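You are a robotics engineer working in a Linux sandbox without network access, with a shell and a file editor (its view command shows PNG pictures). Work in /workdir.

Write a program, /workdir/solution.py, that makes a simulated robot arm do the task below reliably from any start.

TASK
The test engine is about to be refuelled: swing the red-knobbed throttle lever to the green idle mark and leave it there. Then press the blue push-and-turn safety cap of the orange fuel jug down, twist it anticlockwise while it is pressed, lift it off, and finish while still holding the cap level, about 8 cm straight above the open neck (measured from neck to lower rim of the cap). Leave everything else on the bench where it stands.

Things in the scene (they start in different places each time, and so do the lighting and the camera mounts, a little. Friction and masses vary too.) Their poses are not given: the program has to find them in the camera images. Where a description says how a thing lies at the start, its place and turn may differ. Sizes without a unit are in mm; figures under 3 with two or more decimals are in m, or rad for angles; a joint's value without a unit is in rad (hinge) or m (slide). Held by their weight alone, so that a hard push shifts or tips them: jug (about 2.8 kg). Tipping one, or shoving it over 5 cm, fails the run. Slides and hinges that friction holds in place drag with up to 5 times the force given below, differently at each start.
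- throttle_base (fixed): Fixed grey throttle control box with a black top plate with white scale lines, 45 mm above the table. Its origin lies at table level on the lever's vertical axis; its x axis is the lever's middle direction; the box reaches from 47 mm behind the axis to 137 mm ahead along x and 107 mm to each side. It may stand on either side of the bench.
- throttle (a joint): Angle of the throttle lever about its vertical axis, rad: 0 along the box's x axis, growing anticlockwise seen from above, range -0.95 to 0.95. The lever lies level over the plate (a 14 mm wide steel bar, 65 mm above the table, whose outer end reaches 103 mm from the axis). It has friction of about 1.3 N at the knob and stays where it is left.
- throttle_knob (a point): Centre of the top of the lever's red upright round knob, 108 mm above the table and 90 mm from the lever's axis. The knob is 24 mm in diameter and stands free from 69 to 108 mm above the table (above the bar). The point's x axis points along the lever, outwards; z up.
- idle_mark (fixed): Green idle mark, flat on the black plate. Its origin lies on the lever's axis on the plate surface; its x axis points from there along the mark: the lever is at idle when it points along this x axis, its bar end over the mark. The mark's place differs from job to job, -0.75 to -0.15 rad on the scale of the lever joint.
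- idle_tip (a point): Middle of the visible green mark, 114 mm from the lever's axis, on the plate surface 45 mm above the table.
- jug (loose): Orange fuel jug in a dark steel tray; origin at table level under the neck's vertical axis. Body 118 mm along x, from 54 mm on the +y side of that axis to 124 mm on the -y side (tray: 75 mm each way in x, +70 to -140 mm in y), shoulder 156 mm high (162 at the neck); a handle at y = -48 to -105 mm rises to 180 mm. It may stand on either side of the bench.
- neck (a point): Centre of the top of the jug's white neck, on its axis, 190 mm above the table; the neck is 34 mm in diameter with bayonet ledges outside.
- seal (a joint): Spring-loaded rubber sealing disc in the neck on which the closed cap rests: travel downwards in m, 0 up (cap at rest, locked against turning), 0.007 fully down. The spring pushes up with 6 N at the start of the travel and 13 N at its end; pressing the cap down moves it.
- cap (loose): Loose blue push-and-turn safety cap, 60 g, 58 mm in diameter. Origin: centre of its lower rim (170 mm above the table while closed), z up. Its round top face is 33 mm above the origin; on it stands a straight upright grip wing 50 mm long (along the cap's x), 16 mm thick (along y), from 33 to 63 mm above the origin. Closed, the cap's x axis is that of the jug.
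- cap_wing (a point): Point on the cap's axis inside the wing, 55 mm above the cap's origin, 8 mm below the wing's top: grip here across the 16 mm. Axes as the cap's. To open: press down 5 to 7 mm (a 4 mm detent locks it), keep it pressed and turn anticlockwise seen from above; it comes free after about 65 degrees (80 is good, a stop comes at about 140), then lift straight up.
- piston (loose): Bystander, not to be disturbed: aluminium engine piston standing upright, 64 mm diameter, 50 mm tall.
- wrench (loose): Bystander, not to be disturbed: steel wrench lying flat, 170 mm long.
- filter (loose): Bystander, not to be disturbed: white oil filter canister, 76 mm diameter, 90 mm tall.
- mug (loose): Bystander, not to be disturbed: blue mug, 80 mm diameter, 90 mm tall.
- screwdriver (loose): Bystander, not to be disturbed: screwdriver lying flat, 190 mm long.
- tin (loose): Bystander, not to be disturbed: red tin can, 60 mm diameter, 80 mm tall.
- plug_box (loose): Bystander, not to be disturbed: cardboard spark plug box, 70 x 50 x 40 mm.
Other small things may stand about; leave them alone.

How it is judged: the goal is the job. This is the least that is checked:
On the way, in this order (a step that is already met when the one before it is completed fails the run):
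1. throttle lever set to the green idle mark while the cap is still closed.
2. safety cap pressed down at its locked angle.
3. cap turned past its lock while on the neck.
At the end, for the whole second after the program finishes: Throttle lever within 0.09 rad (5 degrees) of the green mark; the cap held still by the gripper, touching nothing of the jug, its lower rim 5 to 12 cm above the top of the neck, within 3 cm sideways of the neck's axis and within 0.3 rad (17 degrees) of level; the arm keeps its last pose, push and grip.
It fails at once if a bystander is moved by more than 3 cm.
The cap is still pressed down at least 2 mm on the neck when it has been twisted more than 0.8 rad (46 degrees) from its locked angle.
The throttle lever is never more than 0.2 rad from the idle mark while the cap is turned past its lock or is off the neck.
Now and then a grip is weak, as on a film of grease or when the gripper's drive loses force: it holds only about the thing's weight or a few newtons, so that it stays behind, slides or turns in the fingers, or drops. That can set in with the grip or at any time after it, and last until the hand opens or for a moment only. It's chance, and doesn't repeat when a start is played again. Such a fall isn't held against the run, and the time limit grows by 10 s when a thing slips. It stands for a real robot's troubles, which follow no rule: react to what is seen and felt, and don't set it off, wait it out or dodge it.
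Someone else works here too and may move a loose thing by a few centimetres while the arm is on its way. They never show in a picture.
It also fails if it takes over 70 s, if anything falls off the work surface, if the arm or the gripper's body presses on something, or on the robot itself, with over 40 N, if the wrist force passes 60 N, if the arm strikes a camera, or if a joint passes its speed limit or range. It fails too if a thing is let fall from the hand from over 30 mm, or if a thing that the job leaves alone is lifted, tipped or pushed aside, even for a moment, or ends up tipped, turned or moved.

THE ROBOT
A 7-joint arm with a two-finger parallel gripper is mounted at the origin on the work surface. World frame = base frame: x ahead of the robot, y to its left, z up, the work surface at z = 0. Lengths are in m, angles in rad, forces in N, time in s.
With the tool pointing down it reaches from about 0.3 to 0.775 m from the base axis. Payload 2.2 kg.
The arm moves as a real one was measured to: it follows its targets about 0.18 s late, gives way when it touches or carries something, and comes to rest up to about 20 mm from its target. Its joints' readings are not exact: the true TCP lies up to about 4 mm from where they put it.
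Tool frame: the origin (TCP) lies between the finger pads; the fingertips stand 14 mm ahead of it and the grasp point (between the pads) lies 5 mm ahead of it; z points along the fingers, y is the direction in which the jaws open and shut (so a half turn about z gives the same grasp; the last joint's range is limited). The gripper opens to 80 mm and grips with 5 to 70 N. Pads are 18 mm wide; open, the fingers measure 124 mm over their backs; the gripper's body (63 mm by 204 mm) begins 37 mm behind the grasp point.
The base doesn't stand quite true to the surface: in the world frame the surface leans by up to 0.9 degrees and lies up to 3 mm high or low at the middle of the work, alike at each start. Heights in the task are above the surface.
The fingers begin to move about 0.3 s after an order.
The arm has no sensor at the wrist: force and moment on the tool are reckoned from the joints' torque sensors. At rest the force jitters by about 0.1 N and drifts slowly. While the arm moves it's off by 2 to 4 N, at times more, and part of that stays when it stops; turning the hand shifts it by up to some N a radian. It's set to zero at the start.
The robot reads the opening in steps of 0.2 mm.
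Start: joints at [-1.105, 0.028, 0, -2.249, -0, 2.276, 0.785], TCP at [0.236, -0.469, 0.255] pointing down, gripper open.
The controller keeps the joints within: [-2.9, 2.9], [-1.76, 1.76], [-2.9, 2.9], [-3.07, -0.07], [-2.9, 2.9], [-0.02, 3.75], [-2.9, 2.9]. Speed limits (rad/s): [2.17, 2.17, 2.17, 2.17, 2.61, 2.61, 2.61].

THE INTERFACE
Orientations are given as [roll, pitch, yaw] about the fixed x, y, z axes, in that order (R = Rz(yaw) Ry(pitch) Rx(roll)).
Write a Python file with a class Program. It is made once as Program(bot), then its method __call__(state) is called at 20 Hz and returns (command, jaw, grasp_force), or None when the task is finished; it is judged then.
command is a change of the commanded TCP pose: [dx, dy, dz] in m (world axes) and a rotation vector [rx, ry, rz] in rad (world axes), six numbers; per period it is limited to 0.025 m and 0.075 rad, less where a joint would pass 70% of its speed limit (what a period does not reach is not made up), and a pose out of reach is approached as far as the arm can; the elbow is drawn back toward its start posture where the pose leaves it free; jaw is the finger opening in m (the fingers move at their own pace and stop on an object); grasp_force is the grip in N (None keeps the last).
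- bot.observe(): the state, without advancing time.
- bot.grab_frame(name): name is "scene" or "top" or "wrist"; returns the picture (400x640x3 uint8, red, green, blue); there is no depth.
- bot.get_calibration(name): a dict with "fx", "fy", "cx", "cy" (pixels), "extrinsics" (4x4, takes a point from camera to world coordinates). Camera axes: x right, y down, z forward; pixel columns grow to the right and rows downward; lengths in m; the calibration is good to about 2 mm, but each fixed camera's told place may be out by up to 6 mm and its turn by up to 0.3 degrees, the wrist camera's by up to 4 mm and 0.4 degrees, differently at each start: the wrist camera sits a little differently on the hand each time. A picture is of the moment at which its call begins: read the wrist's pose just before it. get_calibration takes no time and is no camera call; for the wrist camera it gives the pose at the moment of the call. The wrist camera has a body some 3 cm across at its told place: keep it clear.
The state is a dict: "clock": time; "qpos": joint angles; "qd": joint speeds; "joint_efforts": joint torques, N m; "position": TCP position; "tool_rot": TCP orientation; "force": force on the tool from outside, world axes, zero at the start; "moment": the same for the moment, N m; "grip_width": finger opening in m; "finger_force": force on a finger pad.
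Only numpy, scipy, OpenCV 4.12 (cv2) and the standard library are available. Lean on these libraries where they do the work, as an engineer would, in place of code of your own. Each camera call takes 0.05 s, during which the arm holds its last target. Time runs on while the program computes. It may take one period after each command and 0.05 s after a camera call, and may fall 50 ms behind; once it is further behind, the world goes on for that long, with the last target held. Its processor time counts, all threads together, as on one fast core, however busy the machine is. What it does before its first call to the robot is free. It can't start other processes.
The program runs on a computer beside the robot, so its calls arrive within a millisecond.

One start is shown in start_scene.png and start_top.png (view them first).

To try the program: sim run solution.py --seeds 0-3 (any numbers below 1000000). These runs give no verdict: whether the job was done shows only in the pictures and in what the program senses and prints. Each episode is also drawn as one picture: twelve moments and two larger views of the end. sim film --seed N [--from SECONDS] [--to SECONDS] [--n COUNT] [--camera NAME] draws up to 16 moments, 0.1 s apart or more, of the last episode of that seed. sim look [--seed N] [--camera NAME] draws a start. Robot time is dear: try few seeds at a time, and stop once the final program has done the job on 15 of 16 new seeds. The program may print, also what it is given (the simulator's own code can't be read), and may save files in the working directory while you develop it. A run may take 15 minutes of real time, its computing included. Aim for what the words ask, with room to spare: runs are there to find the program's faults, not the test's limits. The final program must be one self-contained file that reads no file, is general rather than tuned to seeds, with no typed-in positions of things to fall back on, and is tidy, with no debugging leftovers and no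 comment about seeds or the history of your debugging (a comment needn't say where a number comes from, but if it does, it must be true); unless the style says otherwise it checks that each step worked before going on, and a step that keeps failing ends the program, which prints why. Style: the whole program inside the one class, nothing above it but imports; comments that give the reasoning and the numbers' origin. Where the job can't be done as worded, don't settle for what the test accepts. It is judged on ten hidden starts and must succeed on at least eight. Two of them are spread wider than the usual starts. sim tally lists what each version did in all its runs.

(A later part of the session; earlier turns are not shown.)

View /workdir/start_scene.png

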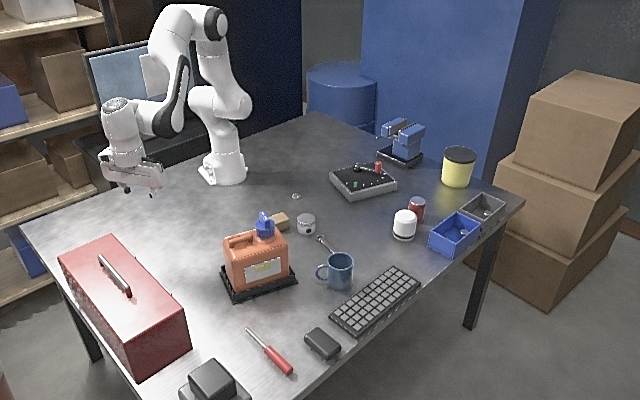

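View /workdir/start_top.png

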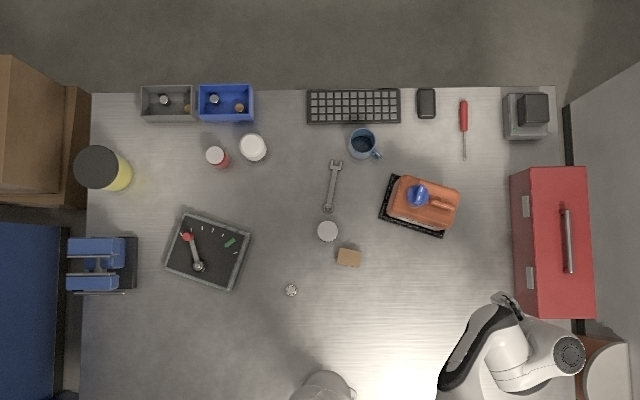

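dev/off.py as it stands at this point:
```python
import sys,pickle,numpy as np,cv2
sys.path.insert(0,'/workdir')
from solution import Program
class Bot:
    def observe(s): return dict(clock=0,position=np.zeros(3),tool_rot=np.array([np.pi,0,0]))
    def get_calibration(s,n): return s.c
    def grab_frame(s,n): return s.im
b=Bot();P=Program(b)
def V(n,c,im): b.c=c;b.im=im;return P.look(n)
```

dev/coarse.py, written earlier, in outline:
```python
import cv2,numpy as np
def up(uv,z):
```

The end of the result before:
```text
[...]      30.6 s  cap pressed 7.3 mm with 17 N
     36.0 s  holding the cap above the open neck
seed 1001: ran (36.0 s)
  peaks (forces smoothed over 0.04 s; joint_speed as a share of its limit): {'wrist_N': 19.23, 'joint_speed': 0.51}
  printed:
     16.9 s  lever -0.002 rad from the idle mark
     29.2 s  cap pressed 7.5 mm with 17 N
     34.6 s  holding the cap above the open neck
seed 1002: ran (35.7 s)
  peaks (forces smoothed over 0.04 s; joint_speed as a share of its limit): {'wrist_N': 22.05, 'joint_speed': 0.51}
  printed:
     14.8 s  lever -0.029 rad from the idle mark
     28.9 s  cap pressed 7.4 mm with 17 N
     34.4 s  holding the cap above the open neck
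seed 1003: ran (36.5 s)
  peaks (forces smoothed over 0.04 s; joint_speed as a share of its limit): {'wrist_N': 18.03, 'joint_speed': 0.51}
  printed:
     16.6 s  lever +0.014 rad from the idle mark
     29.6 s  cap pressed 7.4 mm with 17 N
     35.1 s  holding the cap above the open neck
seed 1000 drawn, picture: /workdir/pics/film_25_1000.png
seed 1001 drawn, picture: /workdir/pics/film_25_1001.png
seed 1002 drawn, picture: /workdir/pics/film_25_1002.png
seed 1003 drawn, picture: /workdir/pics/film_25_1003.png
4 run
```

```bash
cd /workdir; cat > dev/ends.py <<'E'
import sys,glob,cv2,numpy as np
ims=[cv2.imread(glob.glob(f'/workdir/pics/film_*_{s}.png')[0]) for s in sys.argv[1:]]
ims=[np.hstack([cv2.resize(np.vstack([i[:225,:300],i[450:675,900:]]),(300,450)),i[675:]]) for i in ims]
cv2.imwrite('/workdir/dev/t.png',np.vstack(ims))
E
python3 dev/ends.py 1000 1001 1002 1003
```

View /workdir/dev/t.png

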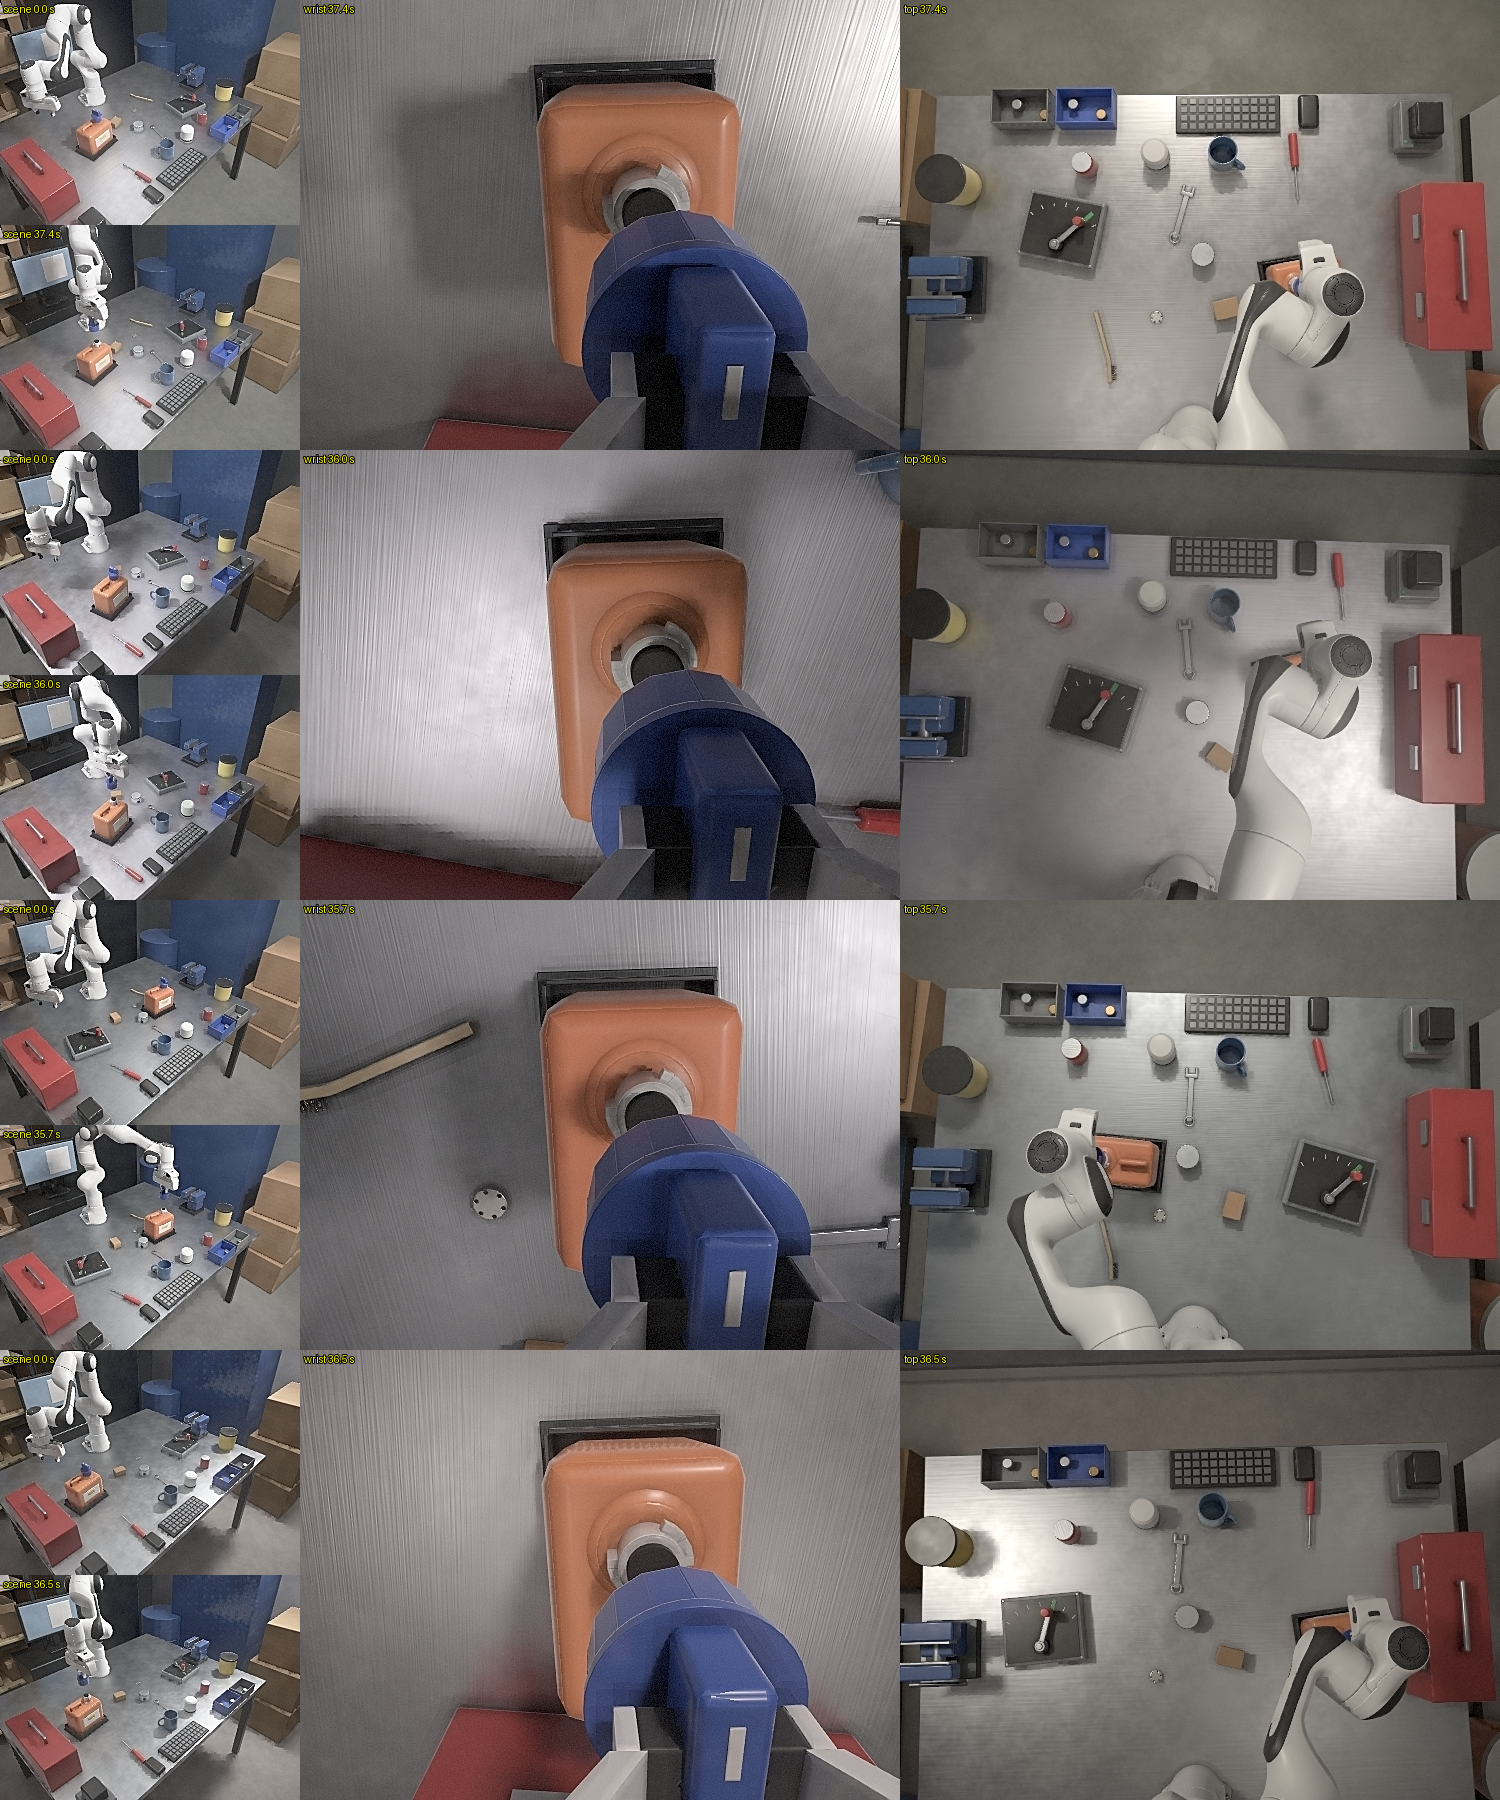

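```bash
cd /workdir; sim run solution.py --seeds 1004-1007 | grep -v drawn; python3 dev/ends.py 1004 1005 1006 1007
```

View /workdir/dev/t.png

```text
seed 1004: ran (35.8 s)
  peaks (forces smoothed over 0.04 s; joint_speed as a share of its limit): {'wrist_N': 22.75, 'joint_speed': 0.52}
  printed:
     17.6 s  lever +0.005 rad from the idle mark
     29.1 s  cap pressed 7.5 mm with 17 N
     34.5 s  holding the cap above the open neck
seed 1005: ran (37.75 s)
  peaks (forces smoothed over 0.04 s; joint_speed as a share of its limit): {'wrist_N': 24.94, 'joint_speed': 0.51}
  printed:
     18.4 s  lever -0.006 rad from the idle mark
     30.9 s  cap pressed 7.4 mm with 17 N
     36.4 s  holding the cap above the open neck
seed 1006: ran (35.75 s)
  peaks (forces smoothed over 0.04 s; joint_speed as a share of its limit): {'wrist_N': 19.9, 'joint_speed': 0.52}
  printed:
     16.4 s  lever +0.011 rad from the idle mark
     28.9 s  cap pressed 7.5 mm with 17 N
     34.4 s  holding the cap above the open neck
seed 1007: ran (33.7 s)
  peaks (forces smoothed over 0.04 s; joint_speed as a share of its limit): {'wrist_N': 19.25, 'joint_speed': 0.5}
  printed:
     14.8 s  lever -0.006 rad from the idle mark
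     26.9 s  cap pressed 7.5 mm with 17 N
     32.4 s  holding the cap above the open neck
4 run
```

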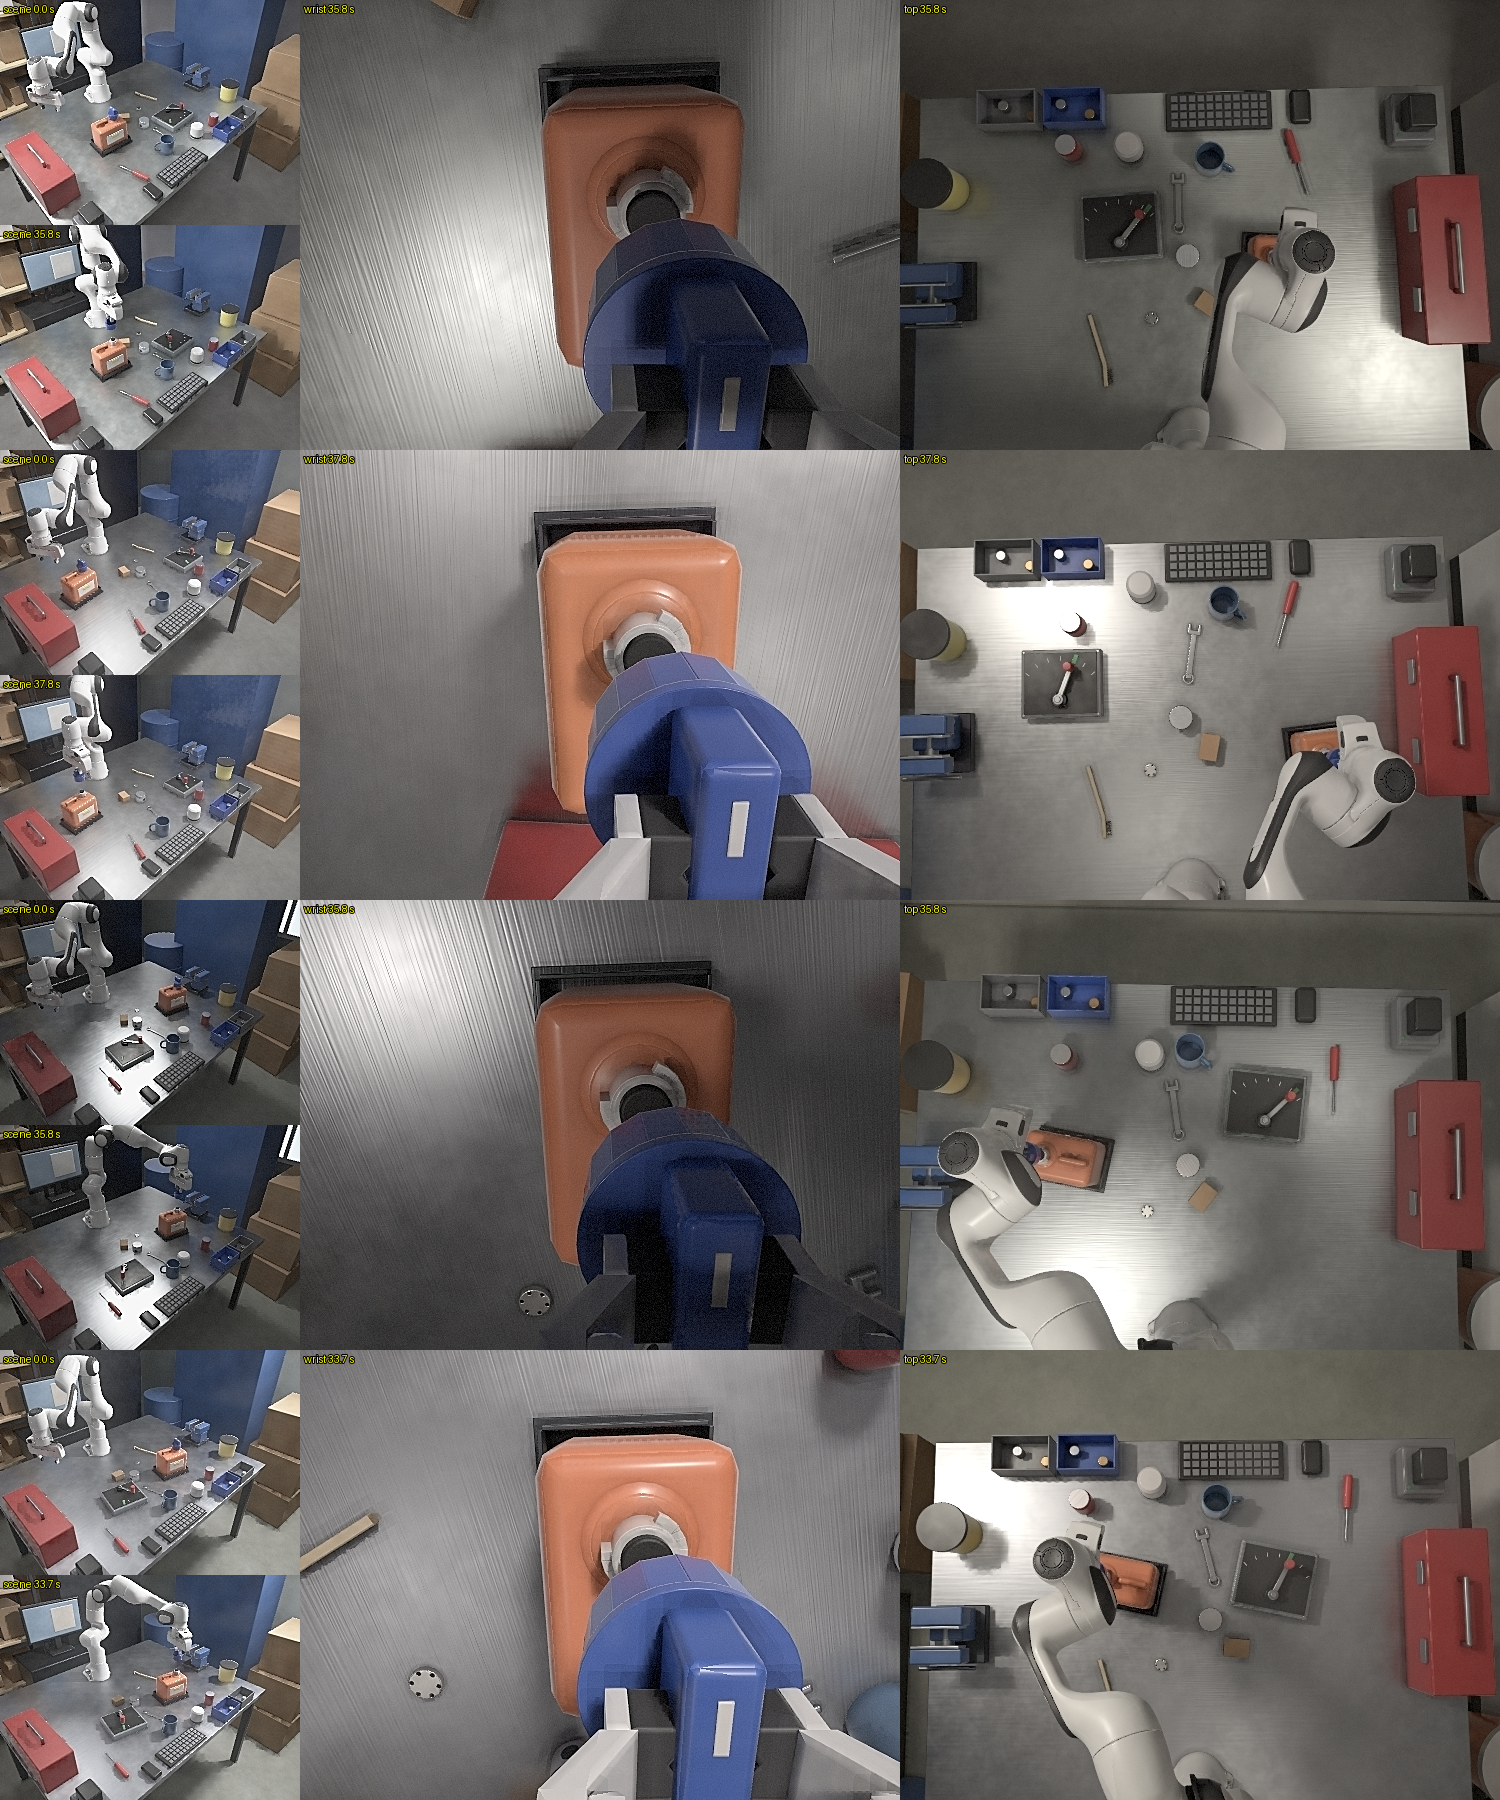

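```bash
cd /workdir; sim run solution.py --seeds 1008-1011 | grep -v drawn; python3 dev/ends.py 1008 1009 1010 1011
```

View /workdir/dev/t.png

```text
seed 1008: ran (36.05 s)
  peaks (forces smoothed over 0.04 s; joint_speed as a share of its limit): {'wrist_N': 19.09, 'joint_speed': 0.5}
  printed:
     16.1 s  lever -0.008 rad from the idle mark
     29.1 s  cap pressed 7.7 mm with 17 N
     34.7 s  holding the cap above the open neck
seed 1009: ran (35.8 s)
  peaks (forces smoothed over 0.04 s; joint_speed as a share of its limit): {'wrist_N': 22.02, 'joint_speed': 0.5}
  printed:
     17.6 s  lever -0.006 rad from the idle mark
     29.1 s  cap pressed 7.4 mm with 17 N
     34.5 s  holding the cap above the open neck
seed 1010: ran (35.7 s)
  peaks (forces smoothed over 0.04 s; joint_speed as a share of its limit): {'wrist_N': 22.05, 'joint_speed': 0.5}
  printed:
     15.6 s  lever -0.025 rad from the idle mark
     28.9 s  cap pressed 7.5 mm with 17 N
     34.4 s  holding the cap above the open neck
seed 1011: ran (22.35 s)
  peaks (forces smoothed over 0.04 s; joint_speed as a share of its limit): {'wrist_N': 3.89, 'joint_speed': 0.61}
  printed:
     13.7 s  lever +0.017 rad from the idle mark
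     21.0 s  giving up: the wrist camera does not find the cap's wing
4 run
```

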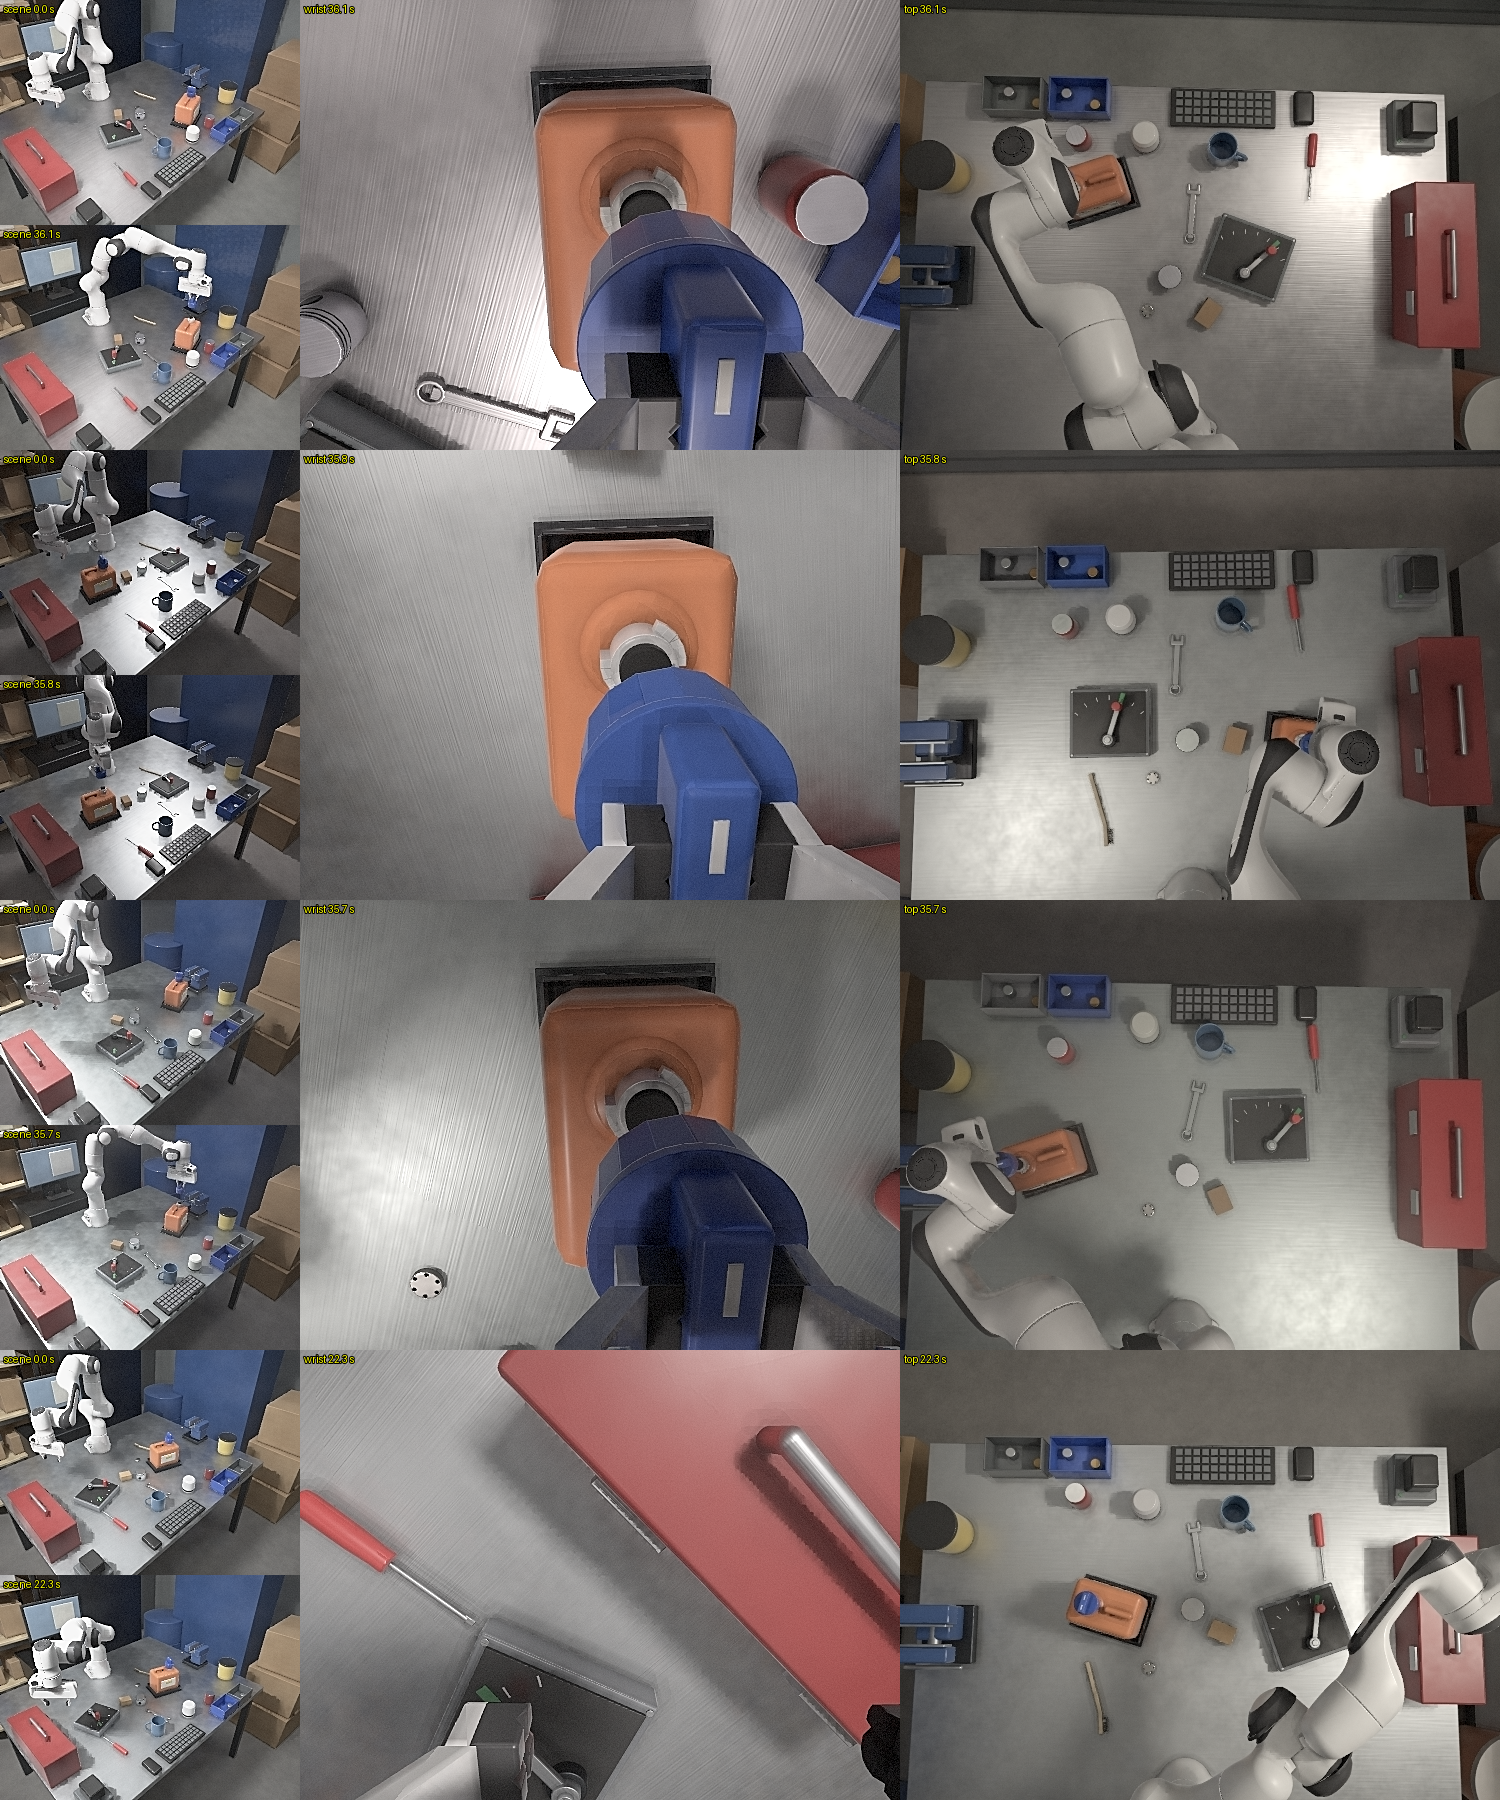

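```bash
cd /workdir; mkdir -p data/tops; for s in 1011 $(seq 60 219); do p=$(sim look --seed $s --camera top | awk '{print $2}'); cp $p data/tops/$s.png; done; for i in $(seq 2 61); do cp pics/look_$i.png data/tops/$((i-2)).png; done; ls data/tops | wc -l
cat > dev/t9.py <<'E'
from off import *
import coarse,glob,os
rows=[]
for f in sorted(glob.glob('/workdir/data/tops/*.png')):
    im=cv2.imread(f);v=V('top',coarse.cal,im[...,::-1])
    o=cv2.morphologyEx(P.orange(v).astype('u1'),cv2.MORPH_OPEN,np.ones((3,3)))
    bl=cv2.GaussianBlur(v.rgb[...,2]-v.rgb[...,0],(0,0),4);c=[]
    for x in P.blobs(o,300):
        xy=P.on_plane(v,x.mean(0),.156)
        if np.linalg.norm(xy)<.95: c.append((round(cv2.minMaxLoc(bl,P.hull_mask(v,x))[1]),len(x),xy.round(2).tolist()))
    c.sort(reverse=True);rows.append(c[0][:2])
    if len(c)>1 and (c[1][1]>600 or c[1][0]>0) or c[0][0]<20 or c[0][1]<1700: print(os.path.basename(f),c)
print(np.percentile(rows,[0,5,50,100],axis=0))
E
python3 dev/t9.py
```

View /workdir/data/tops/1011.png

```text
221
1.png [(51, 2609, [0.41, 0.26]), (-8, 662, [0.13, -0.71]), (-23, 412, [0.36, -0.1])]
1011.png [(58, 2560, [0.48, 0.19]), (-11, 728, [0.13, -0.68]), (-21, 4765, [0.49, -0.66])]
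102.png [(33, 2329, [0.47, -0.17]), (-13, 852, [0.16, -0.7]), (-21, 448, [0.34, -0.11])]
107.png [(35, 2377, [0.47, -0.2]), (-9, 891, [0.15, -0.68]), (-18, 316, [0.35, -0.03])]
11.png [(40, 2657, [0.4, -0.35]), (-10, 795, [0.13, -0.72]), (-31, 341, [0.35, -0.14])]
112.png [(46, 2695, [0.43, -0.22]), (-8, 856, [0.14, -0.7]), (-24, 454, [0.46, -0.03])]
113.png [(50, 2571, [0.36, -0.3]), (-9, 661, [0.12, -0.72]), (-24, 429, [0.36, -0.13])]
12.png [(52, 2708, [0.41, 0.29]), (-22, 2416, [0.56, -0.66]), (-25, 347, [0.36, -0.04])]
123.png [(52, 2603, [0.43, 0.25]), (-7, 708, [0.15, -0.69]), (-29, 332, [0.35, -0.06])]
126.png [(41, 2487, [0.47, -0.21]), (-7, 734, [0.17, -0.71]), (-19, 468, [0.31, -0.22])]
13.png [(18, 2346, [0.42, 0.18])]
130.png [(29, 2531, [0.42, 0.26]), (-8, 616, [0.12, -0.68])]
131.png [(36, 2615, [0.5, -0.28]), (-11, 938, [0.14, -0.72]), (-24, 462, [0.39, -0.09])]
133.png [(41, 2414, [0.62, -0.24]), (-7, 651, [0.14, -0.74]), (-19, 384, [0.37, -0.09])]
134.png [(43, 2452, [0.53, -0.23]), (-22, 3523, [0.57, -0.66])]
137.png [(54, 2532, [0.57, -0.32]), (-7, 618, [0.17, -0.72])]
151.png [(10, 2175, [0.53, 0.18])]
158.png [(47, 2941, [0.39, -0.39]), (-6, 657, [0.13, -0.71]), (-22, 423, [0.36, -0.1])]
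159.png [(57, 2668, [0.49, 0.29]), (-9, 1063, [0.14, -0.73]), (-24, 509, [0.26, -0.24])]
16.png [(47, 2560, [0.4, -0.3]), (-10, 832, [0.13, -0.73]), (-36, 1468, [0.34, -0.65])]
161.png [(53, 2428, [0.52, 0.1]), (-14, 649, [0.18, -0.72]), (-22, 433, [0.4, -0.06])]
166.png [(51, 2483, [0.49, 0.19]), (-5, 845, [0.13, -0.68]), (-21, 439, [0.41, -0.09])]
168.png [(44, 2729, [0.52, -0.38]), (-8, 898, [0.12, -0.7]), (-23, 423, [0.35, -0.03])]
169.png [(44, 2427, [0.52, -0.2]), (-9, 822, [0.13, -0.7]), (-14, 450, [0.32, -0.72]), (-22, 431, [0.36, -0.11])]
173.png [(38, 2646, [0.41, 0.18]), (-20, 3560, [0.56, -0.62])]
175.png [(50, 2442, [0.46, 0.17]), (-8, 753, [0.18, -0.72])]
177.png [(16, 2297, [0.61, 0.09])]
178.png [(48, 2509, [0.42, -0.24]), (-8, 869, [0.15, -0.68]), (-14, 1481, [0.61, -0.65])]
179.png [(45, 2436, [0.42, -0.15]), (-10, 920, [0.12, -0.69])]
18.png [(73, 2566, [0.52, 0.26]), (-8, 922, [0.13, -0.7]), (-23, 313, [0.41, -0.13])]
184.png [(42, 2772, [0.39, -0.34]), (-10, 880, [0.15, -0.7])]
193.png [(40, 2711, [0.39, 0.28]), (-11, 779, [0.12, -0.7]), (-21, 413, [0.37, -0.12]), (-22, 1534, [0.57, -0.71]), (-29, 594, [0.49, -0.63])]
197.png [(29, 2456, [0.48, -0.21]), (-9, 788, [0.16, -0.74]), (-18, 383, [0.34, -0.14])]
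204.png [(52, 2623, [0.44, -0.24]), (-6, 663, [0.12, -0.71]), (-20, 449, [0.33, -0.1])]
205.png [(43, 2654, [0.5, -0.3]), (-7, 908, [0.18, -0.72]), (-24, 492, [0.39, -0.11])]
214.png [(32, 2562, [0.52, -0.23]), (-10, 826, [0.13, -0.73]), (-21, 5026, [0.55, -0.67]), (-23, 329, [0.28, -0.56])]
25.png [(31, 2288, [0.52, -0.25]), (-12, 823, [0.18, -0.71]), (-19, 383, [0.42, -0.11])]
28.png [(47, 2582, [0.42, -0.32]), (-5, 879, [0.14, -0.72])]
30.png [(42, 2686, [0.44, -0.32]), (-8, 640, [0.14, -0.73]), (-22, 3195, [0.55, -0.67])]
4.png [(40, 2451, [0.52, -0.23]), (-11, 857, [0.11, -0.71]), (-23, 414, [0.38, -0.1])]
49.png [(39, 2583, [0.53, -0.24]), (-7, 679, [0.14, -0.73]), (-20, 520, [0.41, -0.52])]
56.png [(39, 2718, [0.5, -0.4]), (-6, 754, [0.17, -0.7])]
58.png [(48, 2610, [0.42, 0.26]), (-11, 758, [0.11, -0.73]), (-19, 343, [0.35, -0.13])]
60.png [(45, 2297, [0.59, 0.1]), (-8, 749, [0.16, -0.68]), (-33, 967, [0.34, -0.62])]
61.png [(55, 2667, [0.38, -0.25]), (-7, 712, [0.13, -0.7]), (-24, 454, [0.37, -0.07])]
68.png [(35, 2494, [0.42, -0.33]), (-7, 649, [0.13, -0.75]), (-22, 398, [0.38, -0.15]), (-24, 1012, [0.32, -0.66])]
71.png [(17, 2480, [0.45, -0.27]), (-17, 347, [0.36, -0.06])]
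73.png [(47, 2490, [0.42, 0.11]), (-9, 773, [0.14, -0.72]), (-21, 450, [0.37, -0.13])]
75.png [(50, 2496, [0.52, -0.26]), (-6, 906, [0.16, -0.72])]
80.png [(52, 2636, [0.41, -0.29]), (-7, 845, [0.16, -0.71]), (-24, 430, [0.37, -0.08])]
82.png [(48, 2494, [0.53, -0.33]), (-5, 869, [0.16, -0.71])]
88.png [(55, 2612, [0.63, 0.15]), (-10, 989, [0.15, -0.7]), (-24, 473, [0.41, -0.06])]
90.png [(20, 2361, [0.48, -0.16]), (-7, 810, [0.15, -0.69])]
[[  10. 2175.]
 [  25. 2331.]
 [  43. 2561.]
 [  73. 2941.]]
```

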